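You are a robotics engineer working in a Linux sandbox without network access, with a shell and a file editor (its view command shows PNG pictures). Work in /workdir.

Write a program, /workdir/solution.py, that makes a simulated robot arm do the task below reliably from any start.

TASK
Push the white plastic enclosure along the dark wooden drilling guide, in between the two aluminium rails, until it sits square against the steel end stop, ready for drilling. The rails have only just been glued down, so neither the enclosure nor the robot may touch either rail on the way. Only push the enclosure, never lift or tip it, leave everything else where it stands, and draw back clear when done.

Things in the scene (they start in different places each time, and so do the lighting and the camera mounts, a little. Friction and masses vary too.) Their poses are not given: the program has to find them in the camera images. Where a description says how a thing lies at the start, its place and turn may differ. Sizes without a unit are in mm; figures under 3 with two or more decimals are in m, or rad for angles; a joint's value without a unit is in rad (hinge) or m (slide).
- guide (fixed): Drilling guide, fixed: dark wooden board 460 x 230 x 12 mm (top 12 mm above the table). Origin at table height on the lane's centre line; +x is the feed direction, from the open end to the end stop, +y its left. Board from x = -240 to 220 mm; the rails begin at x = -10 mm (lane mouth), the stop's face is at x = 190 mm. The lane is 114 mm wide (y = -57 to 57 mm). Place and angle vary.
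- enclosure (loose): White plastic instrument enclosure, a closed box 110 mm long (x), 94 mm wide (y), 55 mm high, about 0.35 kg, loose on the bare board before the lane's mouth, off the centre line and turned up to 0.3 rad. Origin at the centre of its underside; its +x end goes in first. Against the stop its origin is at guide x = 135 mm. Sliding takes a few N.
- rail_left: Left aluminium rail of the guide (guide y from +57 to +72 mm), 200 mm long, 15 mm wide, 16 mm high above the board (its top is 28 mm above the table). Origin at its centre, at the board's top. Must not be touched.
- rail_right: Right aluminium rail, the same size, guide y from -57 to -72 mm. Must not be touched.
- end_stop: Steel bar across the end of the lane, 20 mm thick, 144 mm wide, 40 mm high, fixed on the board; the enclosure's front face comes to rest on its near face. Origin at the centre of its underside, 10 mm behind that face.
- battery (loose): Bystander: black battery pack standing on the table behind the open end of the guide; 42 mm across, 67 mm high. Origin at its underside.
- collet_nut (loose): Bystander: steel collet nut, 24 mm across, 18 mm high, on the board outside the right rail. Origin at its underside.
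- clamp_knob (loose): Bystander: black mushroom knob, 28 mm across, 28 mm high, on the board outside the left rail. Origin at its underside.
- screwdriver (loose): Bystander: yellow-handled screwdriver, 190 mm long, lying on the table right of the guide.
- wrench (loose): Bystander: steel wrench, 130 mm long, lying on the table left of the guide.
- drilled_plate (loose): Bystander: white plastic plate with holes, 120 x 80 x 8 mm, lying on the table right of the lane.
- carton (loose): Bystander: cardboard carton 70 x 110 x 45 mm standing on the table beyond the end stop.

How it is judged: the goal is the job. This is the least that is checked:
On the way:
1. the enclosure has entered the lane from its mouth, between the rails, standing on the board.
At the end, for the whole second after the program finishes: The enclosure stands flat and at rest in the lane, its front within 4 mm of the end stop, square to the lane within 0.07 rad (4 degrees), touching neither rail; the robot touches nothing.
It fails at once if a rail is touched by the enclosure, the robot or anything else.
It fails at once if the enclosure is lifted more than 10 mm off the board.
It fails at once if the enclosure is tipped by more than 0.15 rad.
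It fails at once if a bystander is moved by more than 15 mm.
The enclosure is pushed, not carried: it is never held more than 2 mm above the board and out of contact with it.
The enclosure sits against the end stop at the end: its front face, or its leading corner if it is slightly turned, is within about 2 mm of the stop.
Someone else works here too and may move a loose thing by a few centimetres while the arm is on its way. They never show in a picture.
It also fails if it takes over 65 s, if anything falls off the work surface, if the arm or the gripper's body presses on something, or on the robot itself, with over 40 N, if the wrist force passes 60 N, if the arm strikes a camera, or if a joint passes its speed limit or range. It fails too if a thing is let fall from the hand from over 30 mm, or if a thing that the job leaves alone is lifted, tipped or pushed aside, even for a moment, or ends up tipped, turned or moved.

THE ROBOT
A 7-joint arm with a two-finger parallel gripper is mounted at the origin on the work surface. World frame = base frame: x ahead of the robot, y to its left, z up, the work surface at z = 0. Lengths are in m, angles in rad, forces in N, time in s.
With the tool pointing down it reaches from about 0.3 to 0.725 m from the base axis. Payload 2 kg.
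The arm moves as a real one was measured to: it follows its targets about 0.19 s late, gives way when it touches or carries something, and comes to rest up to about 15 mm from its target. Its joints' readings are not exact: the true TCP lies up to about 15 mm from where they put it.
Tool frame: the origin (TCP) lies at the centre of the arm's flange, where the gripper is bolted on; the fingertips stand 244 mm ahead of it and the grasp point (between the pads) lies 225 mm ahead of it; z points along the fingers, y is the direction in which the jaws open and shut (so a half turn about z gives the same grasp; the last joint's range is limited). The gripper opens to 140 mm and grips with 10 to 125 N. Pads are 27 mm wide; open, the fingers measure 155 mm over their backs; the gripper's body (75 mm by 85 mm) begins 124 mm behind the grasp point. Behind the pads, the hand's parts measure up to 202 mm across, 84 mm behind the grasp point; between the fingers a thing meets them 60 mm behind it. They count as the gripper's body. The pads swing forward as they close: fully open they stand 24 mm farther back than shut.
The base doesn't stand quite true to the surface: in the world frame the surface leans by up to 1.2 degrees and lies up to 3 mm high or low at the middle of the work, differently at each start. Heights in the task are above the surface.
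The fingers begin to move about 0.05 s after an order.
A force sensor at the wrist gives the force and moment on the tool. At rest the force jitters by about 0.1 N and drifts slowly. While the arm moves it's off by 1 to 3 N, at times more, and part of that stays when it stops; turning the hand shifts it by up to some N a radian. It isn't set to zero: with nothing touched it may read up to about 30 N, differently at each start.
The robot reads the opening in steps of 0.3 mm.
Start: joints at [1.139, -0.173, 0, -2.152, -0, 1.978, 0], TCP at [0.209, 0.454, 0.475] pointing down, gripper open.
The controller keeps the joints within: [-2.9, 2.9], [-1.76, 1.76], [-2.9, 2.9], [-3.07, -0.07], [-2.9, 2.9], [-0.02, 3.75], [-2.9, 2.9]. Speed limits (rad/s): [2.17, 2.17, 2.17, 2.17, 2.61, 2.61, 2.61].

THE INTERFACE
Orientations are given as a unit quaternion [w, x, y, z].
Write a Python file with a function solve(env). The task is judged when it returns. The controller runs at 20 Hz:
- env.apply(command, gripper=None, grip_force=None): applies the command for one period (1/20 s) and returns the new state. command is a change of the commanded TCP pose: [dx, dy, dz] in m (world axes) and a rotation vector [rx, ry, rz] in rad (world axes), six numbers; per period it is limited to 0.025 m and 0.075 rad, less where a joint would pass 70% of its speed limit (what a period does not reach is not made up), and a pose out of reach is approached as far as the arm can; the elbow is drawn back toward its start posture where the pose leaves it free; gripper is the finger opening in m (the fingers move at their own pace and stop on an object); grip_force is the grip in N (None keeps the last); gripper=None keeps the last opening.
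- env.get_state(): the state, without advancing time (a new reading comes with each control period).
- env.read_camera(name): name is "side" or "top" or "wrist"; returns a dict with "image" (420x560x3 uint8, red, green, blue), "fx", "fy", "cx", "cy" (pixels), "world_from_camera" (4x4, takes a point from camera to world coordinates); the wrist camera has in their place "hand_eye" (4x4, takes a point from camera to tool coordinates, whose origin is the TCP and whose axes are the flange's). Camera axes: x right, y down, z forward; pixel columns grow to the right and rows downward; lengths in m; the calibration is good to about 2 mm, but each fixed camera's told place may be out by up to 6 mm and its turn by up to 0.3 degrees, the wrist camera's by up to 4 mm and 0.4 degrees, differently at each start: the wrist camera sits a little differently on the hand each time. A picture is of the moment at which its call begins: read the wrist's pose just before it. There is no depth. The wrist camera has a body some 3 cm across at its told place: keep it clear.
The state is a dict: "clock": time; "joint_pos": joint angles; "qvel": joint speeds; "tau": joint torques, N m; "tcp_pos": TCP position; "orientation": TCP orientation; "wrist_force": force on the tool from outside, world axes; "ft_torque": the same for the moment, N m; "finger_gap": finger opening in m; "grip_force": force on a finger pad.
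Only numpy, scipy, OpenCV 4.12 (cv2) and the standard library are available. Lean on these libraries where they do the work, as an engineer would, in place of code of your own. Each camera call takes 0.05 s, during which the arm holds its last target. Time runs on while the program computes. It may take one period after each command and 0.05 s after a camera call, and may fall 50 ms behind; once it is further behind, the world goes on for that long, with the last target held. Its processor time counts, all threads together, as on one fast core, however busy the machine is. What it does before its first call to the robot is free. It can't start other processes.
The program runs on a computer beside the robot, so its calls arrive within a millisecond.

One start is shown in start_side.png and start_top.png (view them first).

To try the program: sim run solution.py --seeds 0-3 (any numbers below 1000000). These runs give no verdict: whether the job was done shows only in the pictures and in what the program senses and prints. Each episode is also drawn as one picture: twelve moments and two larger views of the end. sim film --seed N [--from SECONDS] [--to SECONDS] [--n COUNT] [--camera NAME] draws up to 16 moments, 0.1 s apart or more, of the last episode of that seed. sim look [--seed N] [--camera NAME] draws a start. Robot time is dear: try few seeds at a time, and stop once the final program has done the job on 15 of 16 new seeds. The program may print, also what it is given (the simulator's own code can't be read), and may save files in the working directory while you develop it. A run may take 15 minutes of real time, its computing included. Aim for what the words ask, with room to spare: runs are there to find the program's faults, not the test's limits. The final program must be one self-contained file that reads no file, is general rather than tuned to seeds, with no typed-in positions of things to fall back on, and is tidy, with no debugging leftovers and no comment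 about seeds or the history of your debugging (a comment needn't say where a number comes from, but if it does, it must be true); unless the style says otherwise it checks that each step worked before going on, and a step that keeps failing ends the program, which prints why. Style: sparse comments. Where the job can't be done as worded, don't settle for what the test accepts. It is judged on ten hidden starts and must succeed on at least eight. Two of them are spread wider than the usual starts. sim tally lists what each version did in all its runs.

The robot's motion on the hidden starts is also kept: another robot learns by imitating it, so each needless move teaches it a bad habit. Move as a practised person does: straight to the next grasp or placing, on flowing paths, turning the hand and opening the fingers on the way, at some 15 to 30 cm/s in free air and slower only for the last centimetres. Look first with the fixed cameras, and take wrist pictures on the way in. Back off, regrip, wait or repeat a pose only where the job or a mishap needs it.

View /workdir/start_side.png

View /workdir/start_top.png

```bash
cd /workdir; ls -la; sim --help; sim run --help; sim look --help; sim film --help; python3 -c "import cv2,scipy,numpy,sys;print(cv2.__version__,scipy.__version__,numpy.__version__,sys.version)"; nproc
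```

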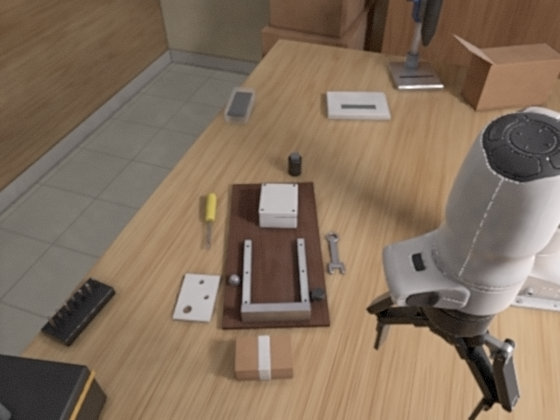

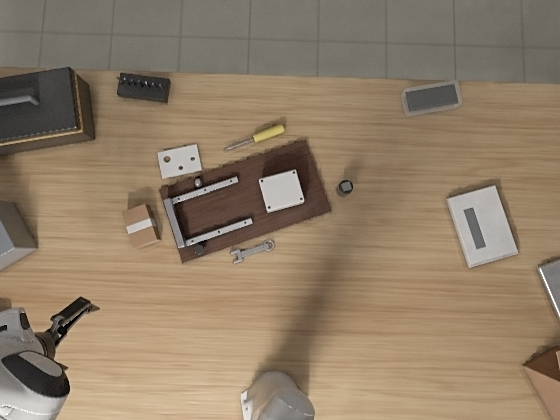

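```text
total 584
drwxr-xr-x  3 agent agent   4096 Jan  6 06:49 .
drwxr-xr-x 23 root  root    4096 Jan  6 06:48 ..
drwxr-xr-x  2 agent agent   4096 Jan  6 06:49 pics
-rw-r--r--  1 agent agent 294432 Jan  1  1970 start_side.png
-rw-r--r--  1 agent agent 290113 Jan  1  1970 start_top.png
usage: sim [-h] {run,look,film,tally} ...

positional arguments:
  {run,look,film,tally}

options:
  -h, --help            show this help message and exit
usage: sim run [-h] [--seeds SEEDS] [--film] program

positional arguments:
  program

options:
  -h, --help     show this help message and exit
  --seeds SEEDS
  --film
usage: sim look [-h] [--seed SEED] [--camera CAMERA]

options:
  -h, --help       show this help message and exit
  --seed SEED
  --camera CAMERA
usage: sim film [-h] [--seed SEED] [--from START] [--to STOP] [--n N]
                [--camera CAMERA]

options:
  -h, --help       show this help message and exit
  --seed SEED
  --from START
  --to STOP
  --n N
  --camera CAMERA
4.12.0 1.16.1 2.3.5 3.13.15 (main, Aug  5 2026, 12:25:43) [GCC 15.3.0]
4
```

```bash
cd /workdir; mkdir -p d; cat > probe.py <<'E'
import numpy as np, cv2, pickle, time, os
def solve(env):
    s=env.get_state()
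    d={n:env.read_camera(n) for n in ('top','side','wrist')}
    d['s']=s
    k=len([f for f in os.listdir('d') if f.startswith('p')])
    pickle.dump(d,open('d/p%d_%d.pkl'%(k,int(time.time()*1000)%100000),'wb'))
    np.set_printoptions(precision=4,suppress=True)
    print(s)
    for n in ('top','side','wrist'):
        print(n,{k:v for k,v in d[n].items() if k!='image'})
E
sim run probe.py --seeds 0-1; ls d pics; sim look --seed 2; sim tally
```

```text
seed 0: ran (1.45 s)
  peaks (forces smoothed over 0.04 s; joint_speed as a share of its limit): {'wrist_N': 0.05, 'joint_speed': 0.0}
  printed:
    {'clock': 0.0, 'joint_pos': array([ 1.139 , -0.1741, -0.0002, -2.1509, -0.    ,  1.9786,  0.    ]), 'qvel': array([-0.0023, -0.0012, -0.0022, -0.0007,  0.0005,  0.0037,  0.0003]), 'tau': array([ -0.1223, -25.4971,  -0.3031,  23.6226,   0.646 ,   2.4527,
            -0.038 ]), 'tcp_pos': array([0.2094, 0.4541, 0.4758]), 'orientation': array([-0.0005,  0.8422,  0.5391,  0.0007]), 'wrist_force': array([  7.2818,  13.9714, -23.4005]), 'ft_torque': array([ 0.3315, -0.4371, -0.1596]), 'grip_force': 0.0, 'finger_gap': 0.139988}
    top {'fx': 434.2401248702159, 'fy': 434.2401248702159, 'cx': 276.49191286774123, 'cy': 200.25697258441937, 'world_from_camera': array([[-0.0073, -0.9925,  0.1217,  0.4157],
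           [-0.9999,  0.0084,  0.0085, -0.0043],
           [-0.0095, -0.1216, -0.9925,  1.2883],
           [ 0.    ,  0.    ,  0.    ,  1.    ]])}
    side {'fx': 447.10143879693777, 'fy': 447.10143879693777, 'cx': 281.82264644758794, 'cy': 210.21578531329993, 'world_from_camera': array([[-0.9415, -0.248 ,  0.2283,  0.3075],
           [-0.3369,  0.6696, -0.6619,  0.7648],
           [ 0.0112, -0.7001, -0.714 ,  0.8576],
           [ 0.    ,  0.    ,  0.    ,  1.    ]])}
    wrist {'fx': 382.25658893086666, 'fy': 382.25658893086666, 'cx': 280.31378003547877, 'cy': 208.52774515011134, 'hand_eye': array([[ 0.0004,  0.9792,  0.2027, -0.0656],
           [-1.    ,  0.0003,  0.0002, -0.0184],
           [ 0.0001, -0.2027,  0.9792,  0.0202],
           [ 0.    ,  0.    ,  0.    ,  1.    ]])}
seed 1: ran (1.45 s)
  peaks (forces smoothed over 0.04 s; joint_speed as a share of its limit): {'wrist_N': 0.06, 'joint_speed': 0.0}
  printed:
    {'clock': 0.0, 'joint_pos': array([ 1.139 , -0.1741, -0.0001, -2.1509,  0.    ,  1.9786, -0.    ]), 'qvel': array([-0.002 , -0.0005,  0.0021,  0.0018,  0.0013,  0.0024,  0.001 ]), 'tau': array([ -0.3948, -24.952 ,  -0.6107,  23.746 ,   0.6622,   2.5055,
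            -0.0362]), 'tcp_pos': array([0.2093, 0.4541, 0.4758]), 'orientation': array([-0.0005,  0.8422,  0.5392,  0.0007]), 'wrist_force': array([  2.0739, -13.3365,  -6.0346]), 'ft_torque': array([-0.1447,  0.0467, -0.1684]), 'grip_force': 0.0, 'finger_gap': 0.139988}
    top {'fx': 434.2401248702159, 'fy': 434.2401248702159, 'cx': 276.49191286774123, 'cy': 200.25697258441937, 'world_from_camera': array([[-0.0201, -0.9933,  0.1139,  0.4194],
           [-0.9998,  0.0202, -0.    ,  0.022 ],
           [-0.0023, -0.1138, -0.9935,  1.3092],
           [ 0.    ,  0.    ,  0.    ,  1.    ]])}
    side {'fx': 447.10143879693777, 'fy': 447.10143879693777, 'cx': 281.82264644758794, 'cy': 210.21578531329993, 'world_from_camera': array([[-0.9525, -0.2184,  0.2122,  0.3211],
           [-0.3045,  0.68  , -0.667 ,  0.7895],
           [ 0.0014, -0.6999, -0.7142,  0.864 ],
           [ 0.    ,  0.    ,  0.    ,  1.    ]])}
    wrist {'fx': 382.25658893086666, 'fy': 382.25658893086666, 'cx': 280.31378003547877, 'cy': 208.52774515011134, 'hand_eye': array([[ 0.0004,  0.9792,  0.2027, -0.0656],
           [-1.    ,  0.0003,  0.0002, -0.0184],
           [ 0.0001, -0.2027,  0.9792,  0.0202],
           [ 0.    ,  0.    ,  0.    ,  1.    ]])}
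2 run
d:
p0_62662.pkl
p1_63127.pkl

pics:
picture: /workdir/pics/look_1.png
version 1, probe.py: 2 runs, on seeds 0-1; peak wrist force 0 N, highest fall 0 mm, largest shift of a thing to be left alone 0 mm
The program as it stands hasn't run.
```

```bash
cd /workdir; rm d/*; sim run probe.py --seeds 0-11 | grep -c ran; ls d; cat > m.py <<'E'
import pickle,glob,cv2,numpy as np
fs=sorted(glob.glob('d/p*.pkl'),key=lambda f:int(f[3:].split('_')[0]))
D=[pickle.load(open(f,'rb')) for f in fs]
for n in('top','side'):
    ims=[d[n]['image'][...,::-1] for d in D]
    cv2.imwrite('m_%s.png'%n,np.vstack([np.hstack(ims[i:i+3]) for i in range(0,12,3)]))
cv2.imwrite('w.png',D[0]['wrist']['image'][...,::-1])
E
python3 m.py
```

View /workdir/m_top.png

View /workdir/m_side.png

View /workdir/w.png

```text
12
p0_77647.pkl
p10_87951.pkl
p11_89378.pkl
p1_77706.pkl
p2_79590.pkl
p3_80646.pkl
p4_81362.pkl
p5_81407.pkl
p6_84055.pkl
p7_85701.pkl
p8_85808.pkl
p9_86252.pkl
```

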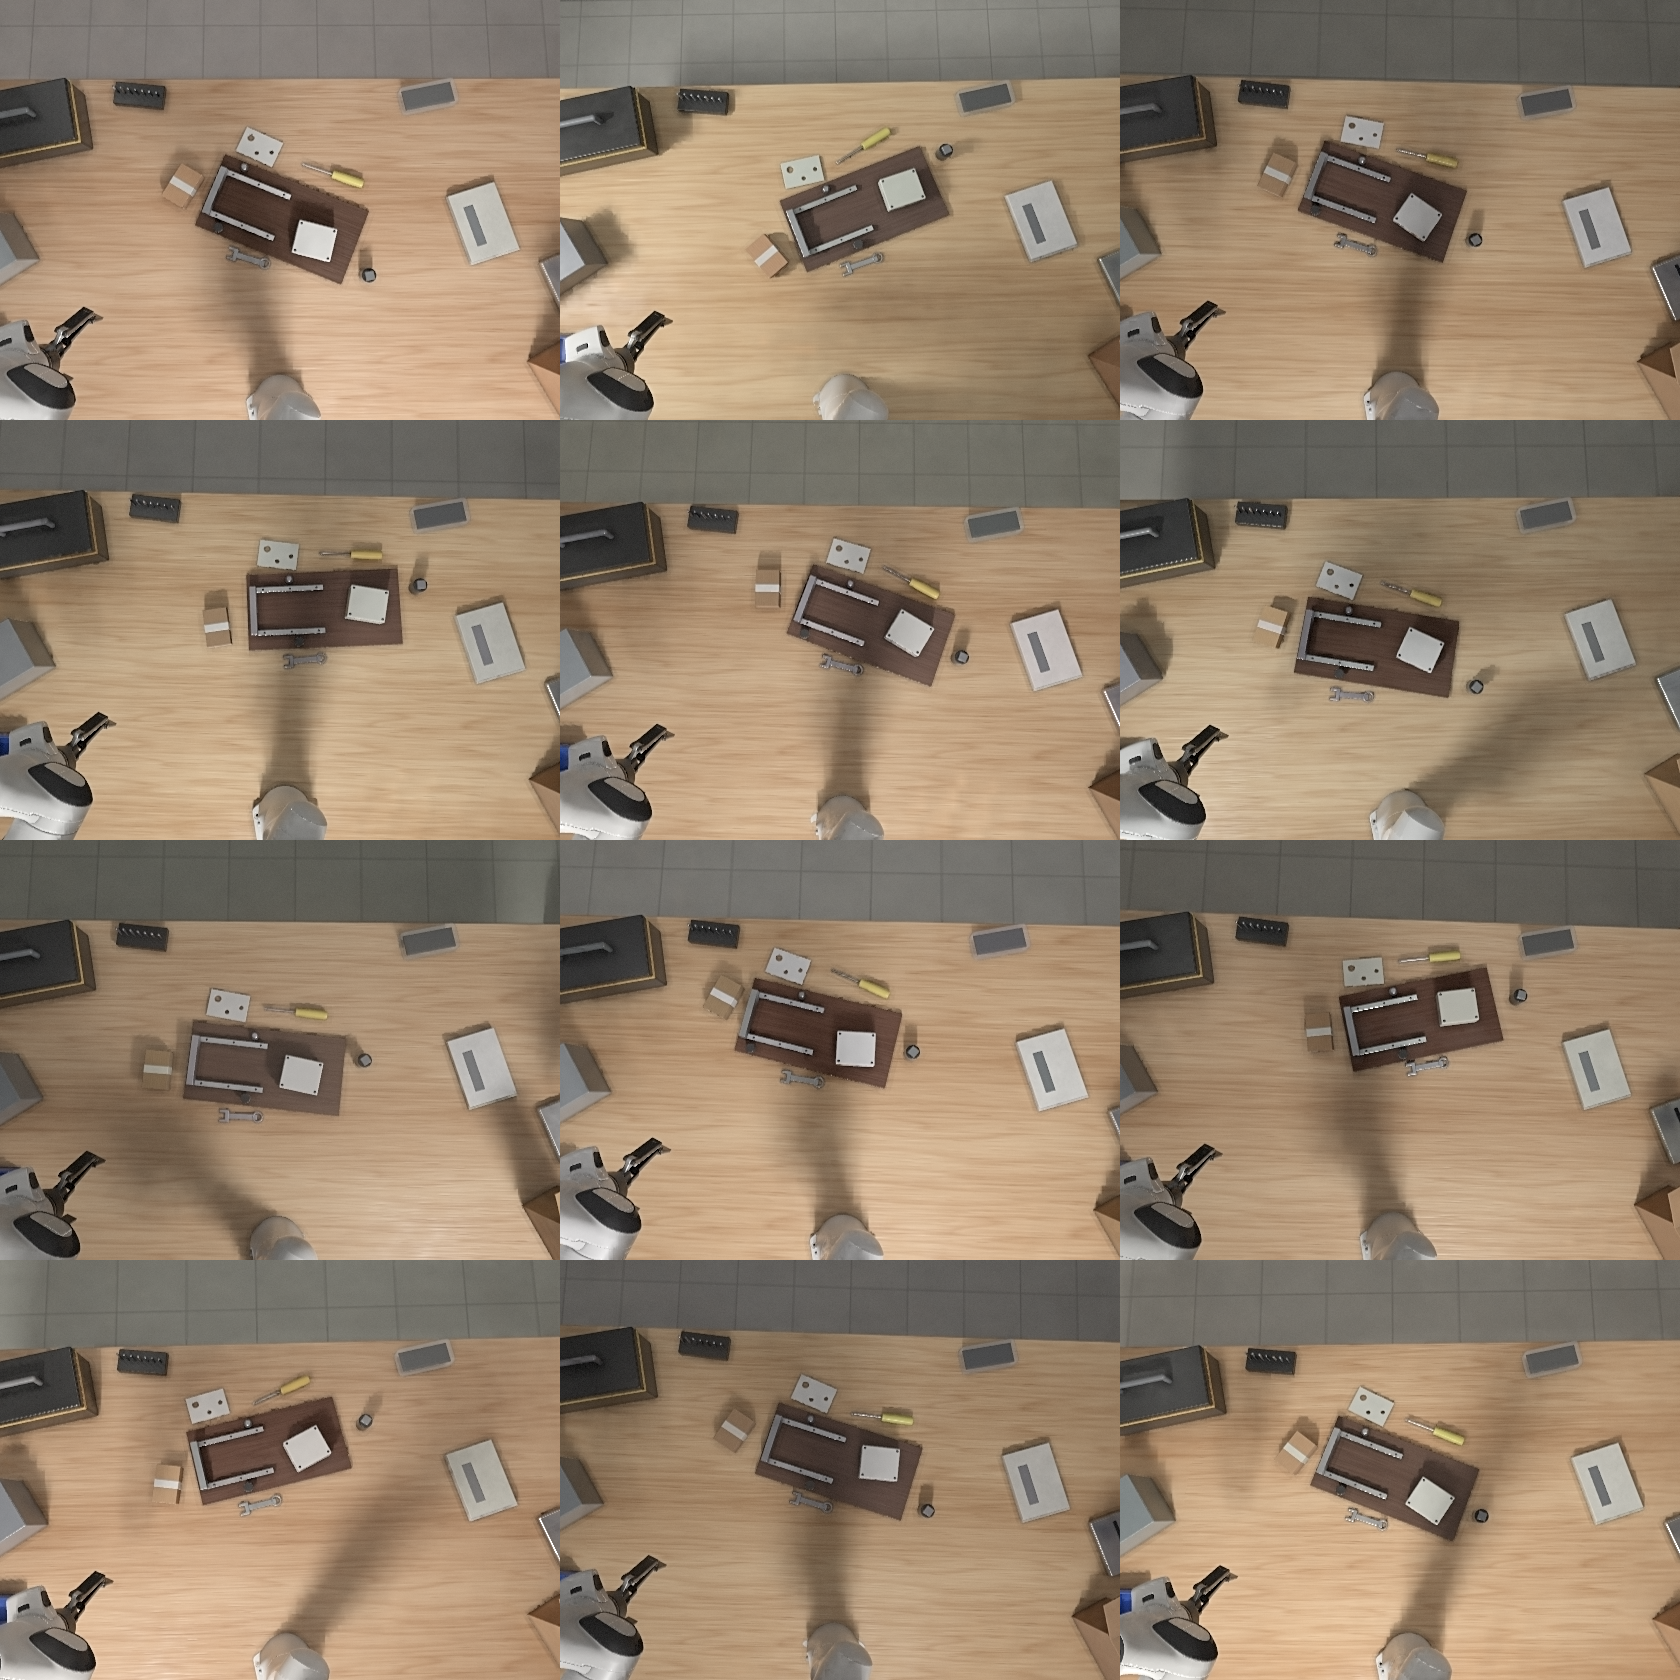

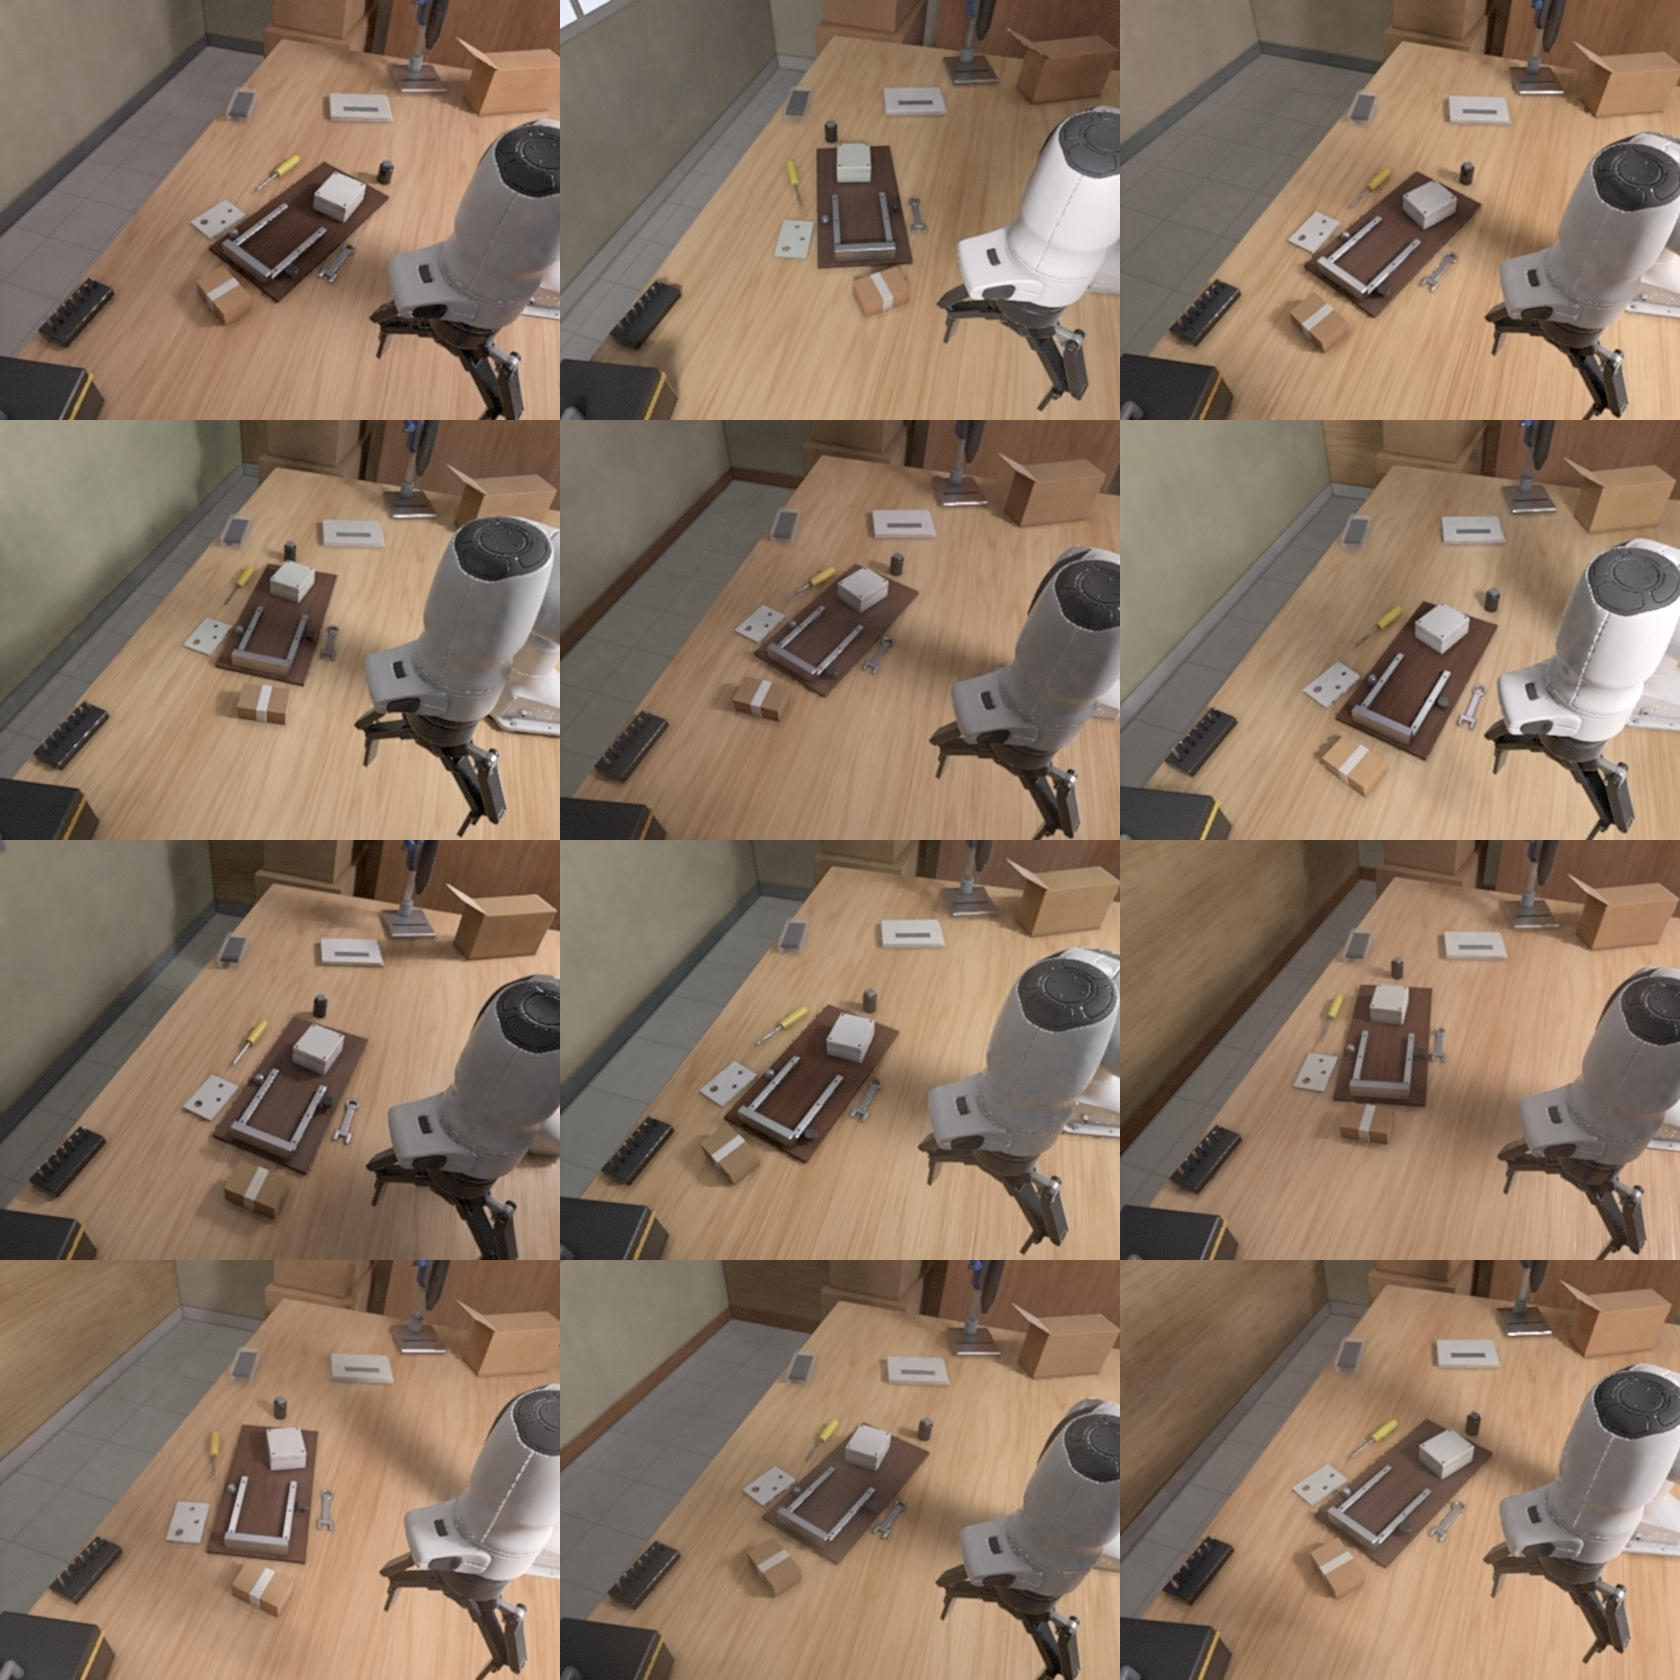

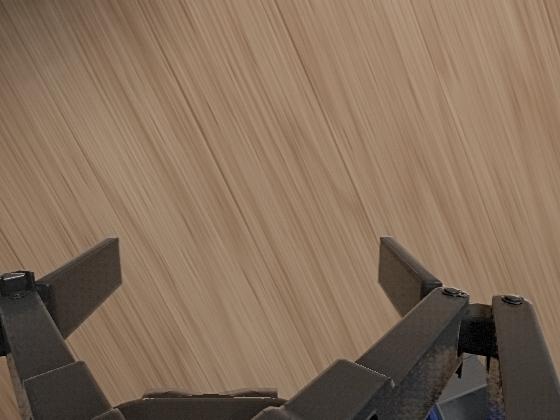

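```bash
cd /workdir; cat > z.py <<'E'
from m import *
a=[cv2.resize(D[i]['top']['image'][110:300,160:420,::-1],None,fx=3.5,fy=3.5,interpolation=cv2.INTER_CUBIC) for i in (0,6)]
b=[cv2.resize(D[i]['side']['image'][140:330,160:420,::-1],None,fx=3.5,fy=3.5,interpolation=cv2.INTER_CUBIC) for i in (0,6)]
cv2.imwrite('z.png',np.vstack([np.hstack(a),np.hstack(b)]))
E
python3 z.py
```

View /workdir/z.png

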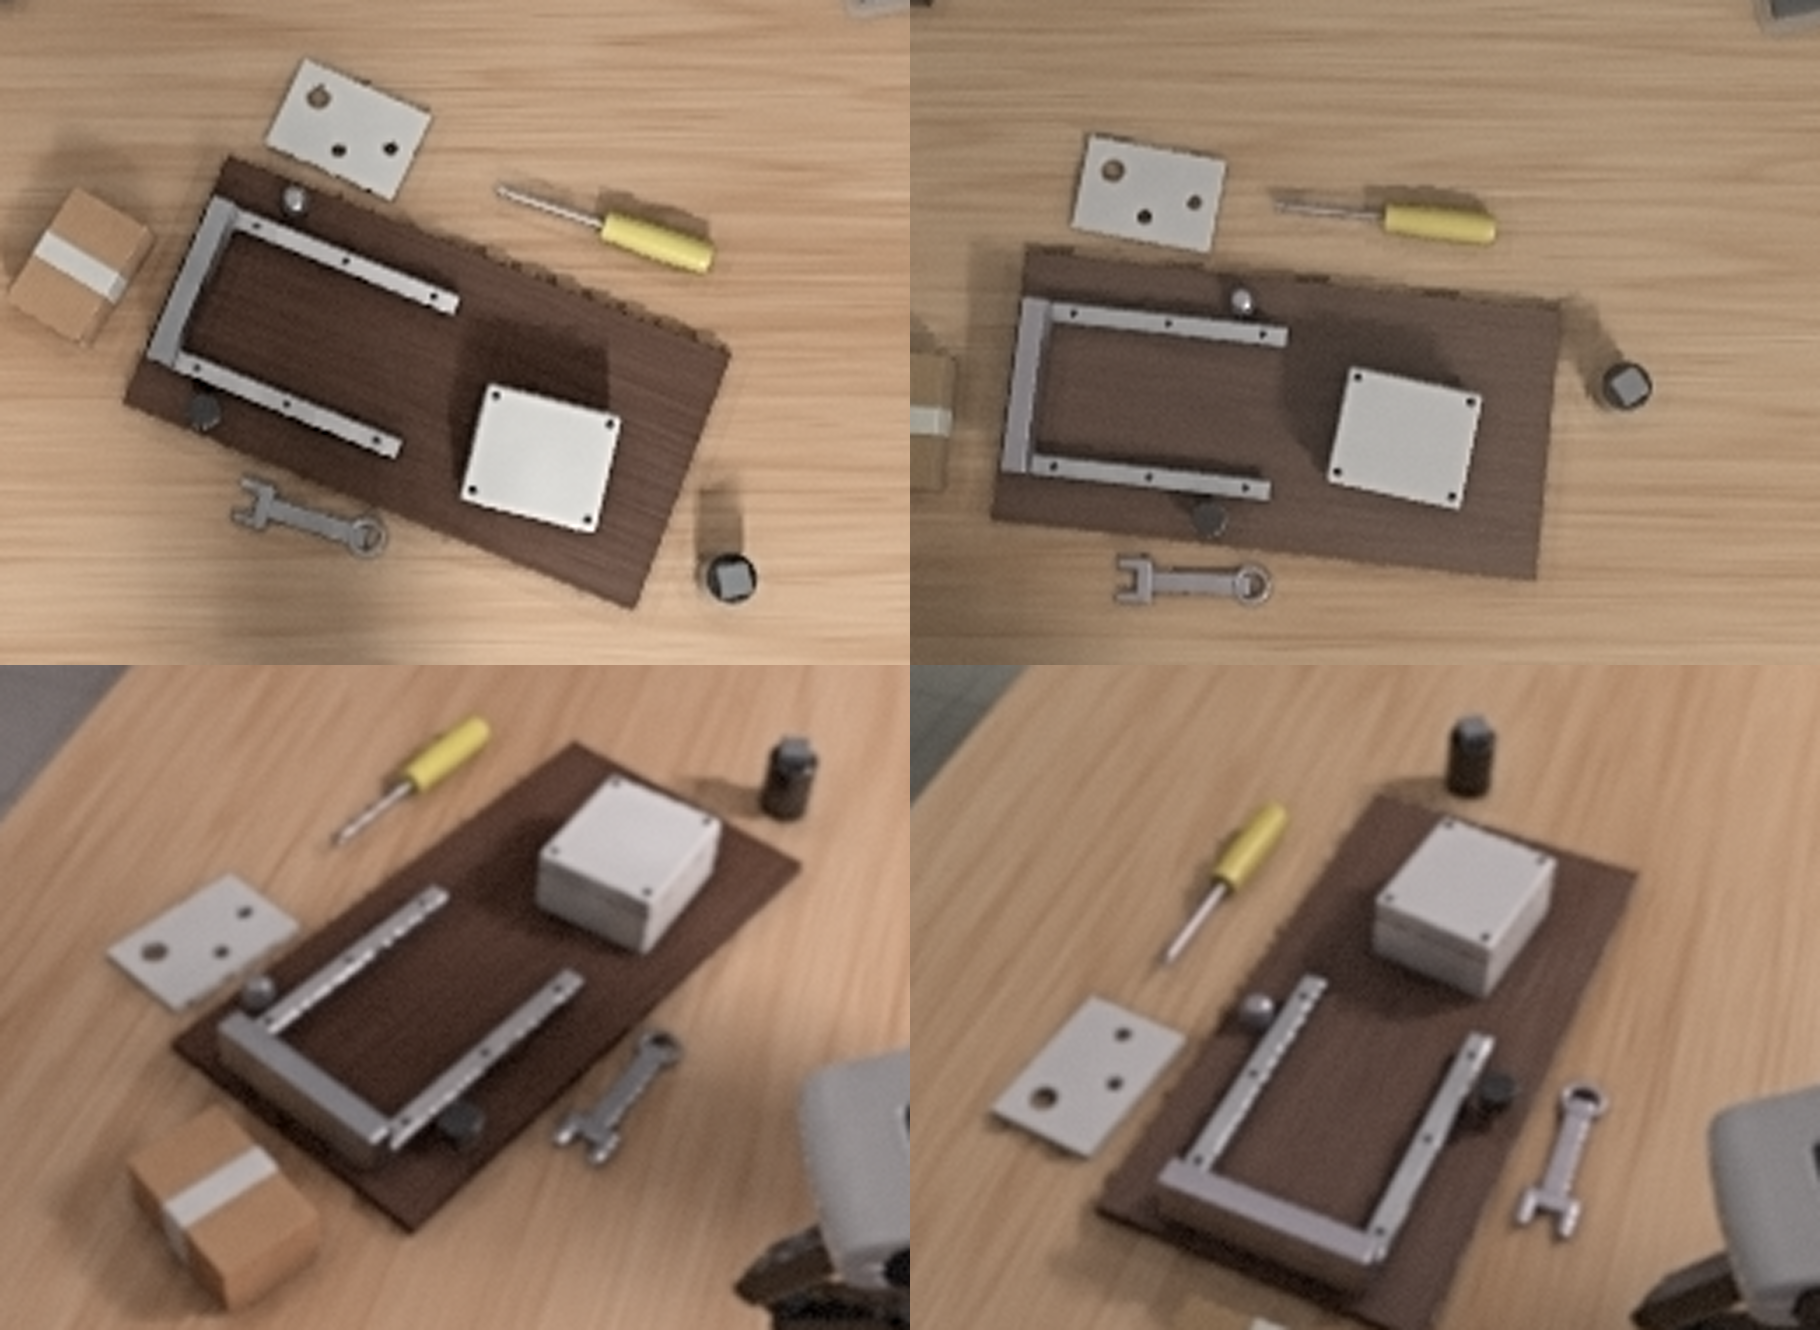

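```bash
cd /workdir; cat > coarse.py <<'E'
import numpy as np, cv2
from scipy.spatial.transform import Rotation as Rot
def planar(x,y,yaw,z=0.):
    T=np.eye(4);c,s=np.cos(yaw),np.sin(yaw);T[:2,:2]=[[c,-s],[s,c]];T[:3,3]=x,y,z;return T
def Kof(c): return np.array([[c['fx'],0,c['cx']],[0,c['fy'],c['cy']],[0,0,1]])
def rectify(img,K,C,z,x0,y0,nx,ny,res):
    P=K@C[:3]
    H=P@np.array([[res,0,x0],[0,res,y0],[0,0,z],[0,0,1]])
    return cv2.warpPerspective(img,H,(nx,ny),flags=cv2.INTER_LINEAR|cv2.WARP_INVERSE_MAP,borderMode=cv2.BORDER_REPLICATE)
def find_guide(c):
    g=np.log(cv2.GaussianBlur(cv2.cvtColor(c['image'],cv2.COLOR_RGB2GRAY).astype('f4'),(0,0),1)+10)
    res=.006;x0,y0=.1,-.6
    m=rectify(g,Kof(c),np.linalg.inv(c['world_from_camera']),.02,x0,y0,145,200,res)
    best=(-1,)
    u=np.arange(-46,47)*res;X,Y=np.meshgrid(u,u)
    for a in np.radians(np.arange(0,360,4)):
        x=np.cos(a)*X+np.sin(a)*Y;y=abs(-np.sin(a)*X+np.cos(a)*Y)
        board=(x>-.24)&(x<.22)&(y<.115)
        rail=(x>-.01)&(x<.21)&(y<.072)&((y>.057)|(x>.19))
        rim=(x>-.255)&(x<.235)&(y<.13)&~board
        dark=board&~rail&((x>-.04)|(y>.095)|(x<-.22))
        t=(rail/rail.sum()+rim/rim.sum()-2*dark/dark.sum()).astype('f4')
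        _,v,_,p=cv2.minMaxLoc(cv2.matchTemplate(m,t,cv2.TM_CCORR))
        if v>best[0]:best=(v,x0+(p[0]+46)*res,y0+(p[1]+46)*res,a)
    return best
def find_box(c,G):
    res=.002
    m=rectify(c['image'],Kof(c),np.linalg.inv(c['world_from_camera'])@G,.067,-.3,-.15,160,150,res).min(2)
    _,b=cv2.threshold(m,0,1,cv2.THRESH_OTSU)
    b=(m>.8*np.percentile(m,96)).astype('u1')
    b=cv2.morphologyEx(b,cv2.MORPH_OPEN,np.ones((9,9),'u1'))
    cs,_=cv2.findContours(b,0,1);(x,y),(w,h),a=cv2.minAreaRect(max(cs,key=cv2.contourArea))
    if w<h:a+=90;w,h=h,w
    return -.3+x*res,-.15+y*res,np.radians((a+90)%180-90),w*res,h*res
if __name__=='__main__':
    from m import D
    import time
    np.set_printoptions(precision=3,suppress=True)
    for d in D:
        t=time.process_time();b=find_guide(d['top']);G=planar(*b[1:])
        print(np.array(b),np.array(find_box(d['top'],G)),time.process_time()-t)
E
python3 coarse.py
cat > probe2.py <<'E'
import pickle,sys
E
sed '/^if __name__/,$d' coarse.py >> probe2.py; cat >> probe2.py <<'E'
def solve(env):
    s=env.get_state(); log=[]
    top=env.read_camera('top');side=env.read_camera('side')
    G=planar(*find_guide(top)[1:]);bx=find_box(top,G);B=G@planar(*bx[:3])
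    R0=Rot.from_quat(s['orientation'],scalar_first=True)
    cmd=[s['tcp_pos'].copy(),R0]
    def go(tip,yaw,tilt,n,gap):
        p0,r0=cmd
        y0=np.arctan2(*r0.as_matrix()[1::-1,0])
        R=Rot.from_euler('z',yaw-np.pi)*Rot.from_euler('x',np.pi)*Rot.from_euler('y',-tilt)
        p1=tip-R.apply([0,0,.244])
        rv=(R*r0.inv()).as_rotvec()
        if rv[2]>1.5: rv=rv*(1-2*np.pi/np.linalg.norm(rv))
        for i in range(1,n+15):
            u=min(1,i/n);u=u*u*(3-2*u)
            p=p0+(p1-p0)*u;r=Rot.from_rotvec(rv*u)*r0
            s=env.apply(np.r_[p-cmd[0],(r*cmd[1].inv()).as_rotvec()],gripper=gap)
            cmd[:]=p,r;log.append(dict(s=s,p=p,r=r.as_matrix()))
        log[-1]['w']=env.read_camera('wrist');log[-1]['side']=env.read_camera('side');log[-1]['top']=env.read_camera('top')
        print(s['tcp_pos']-p,(Rot.from_quat(s['orientation'],scalar_first=True)*r.inv()).as_rotvec(),s['joint_pos'],s['wrist_force'])
    yaw=np.arctan2(B[1,0],B[0,0]);gy=np.arctan2(G[1,0],G[0,0])
    go((G@[-.02,0,.2,1])[:3],gy,.2,70,.064)
    go((B@[-.09,0,.12,1])[:3],yaw,.2,25,.064)
    go((B@[-.09,0,.045,1])[:3],yaw,.2,20,.064)
    pickle.dump(dict(G=G,B=B,top=top,side=side,log=log),open('d/q%d.pkl'%int(abs(G[0,3]*1e3)+gy*1e3),'wb'))
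E
sim run probe2.py --seeds 0-1; ls d pics
```

```text
[1.28  0.526 0.006 1.187] [-0.125  0.031  0.124  0.108  0.094] 0.1482400720000001
[ 0.997  0.544 -0.048  1.955] [-0.125 -0.    -0.071  0.115  0.091] 0.13228988099999994
[0.977 0.58  0.066 1.257] [-0.13   0.021 -0.278  0.108  0.096] 0.1463542499999999
[ 1.138  0.586 -0.096  1.606] [-0.134 -0.006 -0.175  0.108  0.099] 0.17371654800000003
[ 0.997  0.568 -0.066  1.257] [-0.123 -0.002 -0.245  0.108  0.098] 0.171355943
[1.16  0.484 0.084 1.396] [-0.138 -0.009 -0.278  0.108  0.093] 0.14955069599999993
[0.748 0.496 0.054 1.466] [-0.123  0.011 -0.091  0.108  0.093] 0.12038684299999991
[1.092 0.592 0.102 1.326] [-0.137  0.023  0.214  0.108  0.096] 0.12231565699999969
[ 1.17   0.634 -0.06   1.815] [-0.119 -0.003 -0.091  0.107  0.098] 0.11623055299999985
[0.995 0.61  0.054 1.815] [-0.122  0.035  0.219  0.112  0.095] 0.12155289699999994
[0.973 0.55  0.012 1.257] [-0.13  -0.03   0.219  0.108  0.094] 0.11604076099999983
[0.962 0.52  0.048 1.187] [-0.134  0.03  -0.207  0.108  0.093] 0.1168626370000001
seed 0: ran (9.75 s, 0.05 s of it while the program computed)
  peaks (forces smoothed over 0.04 s; joint_speed as a share of its limit): {'wrist_N': 1.2, 'joint_speed': 0.27}
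  printed:
    [-0.00410574 -0.00014684 -0.00094145] [-0.00899823  0.00924096  0.02058263] [ 0.10581337 -0.15938237 -0.23233151 -2.23894341  0.17288936  2.11688983
      1.7228118 ] [  6.1632973    7.93463739 -24.26967793]
    [0.00136847 0.00138756 0.00241072] [-0.00400851  0.02076174  0.00048473] [-0.22358095 -0.11225699 -0.29576653 -2.3712595   0.18063134  2.1887691
      1.20496977] [  6.63779392   8.13834397 -24.29339529]
    [0.00173083 0.00092858 0.00062449] [-9.15530500e-05  2.12209073e-02  1.13333623e-03] [-0.3459963   0.03438984 -0.16602143 -2.42926931  0.27388037  2.37504003
      1.11300201] [  7.00421971   8.13355343 -24.2496261 ]
seed 1: ran (9.79 s, 0.09 s of it while the program computed)
  peaks (forces smoothed over 0.04 s; joint_speed as a share of its limit): {'wrist_N': 13.56, 'joint_speed': 0.26}
  printed:
    [-0.00191996  0.000276   -0.00254038] [-0.0124091  -0.01710695  0.01587506] [ 0.07024178  0.11985948 -0.29696312 -1.88858641  0.19933176  1.89817694
      0.86917692] [ -1.47856102 -11.40469472  -5.99431906]
    [-0.00100523  0.00295235 -0.00119864] [-0.00310261 -0.01684464 -0.00286722] [-0.33766618  0.5692392  -0.14845638 -1.42502201  0.23627165  1.85546957
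      0.7096711 ] [ -1.22369537 -11.43191566  -6.25391502]
    [0.00049358 0.00015854 0.0165195 ] [0.01671825 0.00152839 0.00860839] [-0.42417895  0.63778989 -0.03743267 -1.45171987  0.19103037  1.93243449
      0.7113984 ] [ -1.00936839 -11.79173206   4.89155246]
seed 0 drawn, picture: /workdir/pics/film_16_0.png
seed 1 drawn, picture: /workdir/pics/film_16_1.png
2 run
d:
p0_77647.pkl
p10_87951.pkl
p11_89378.pkl
p1_77706.pkl
p2_79590.pkl
p3_80646.pkl
p4_81362.pkl
p5_81407.pkl
p6_84055.pkl
p7_85701.pkl
p8_85808.pkl
p9_86252.pkl
q1712.pkl
q2498.pkl

pics:
film_16_0.png
film_16_1.png
look_1.png
```

View /workdir/pics/film_16_1.png

```bash
cd /workdir; cat > z.py <<'E'
import pickle,cv2,numpy as np
rows=[]
for f in('q1712','q2498'):
    d=pickle.load(open('d/%s.pkl'%f,'rb'));L=[l for l in d['log'] if 'w' in l]
    rows.append(np.hstack([l['w']['image'] for l in L]))
    rows.append(np.hstack([L[1]['side']['image'],L[2]['side']['image'],L[2]['top']['image']]))
cv2.imwrite('z.png',np.vstack(rows)[...,::-1])
E
python3 z.py
```

View /workdir/z.png

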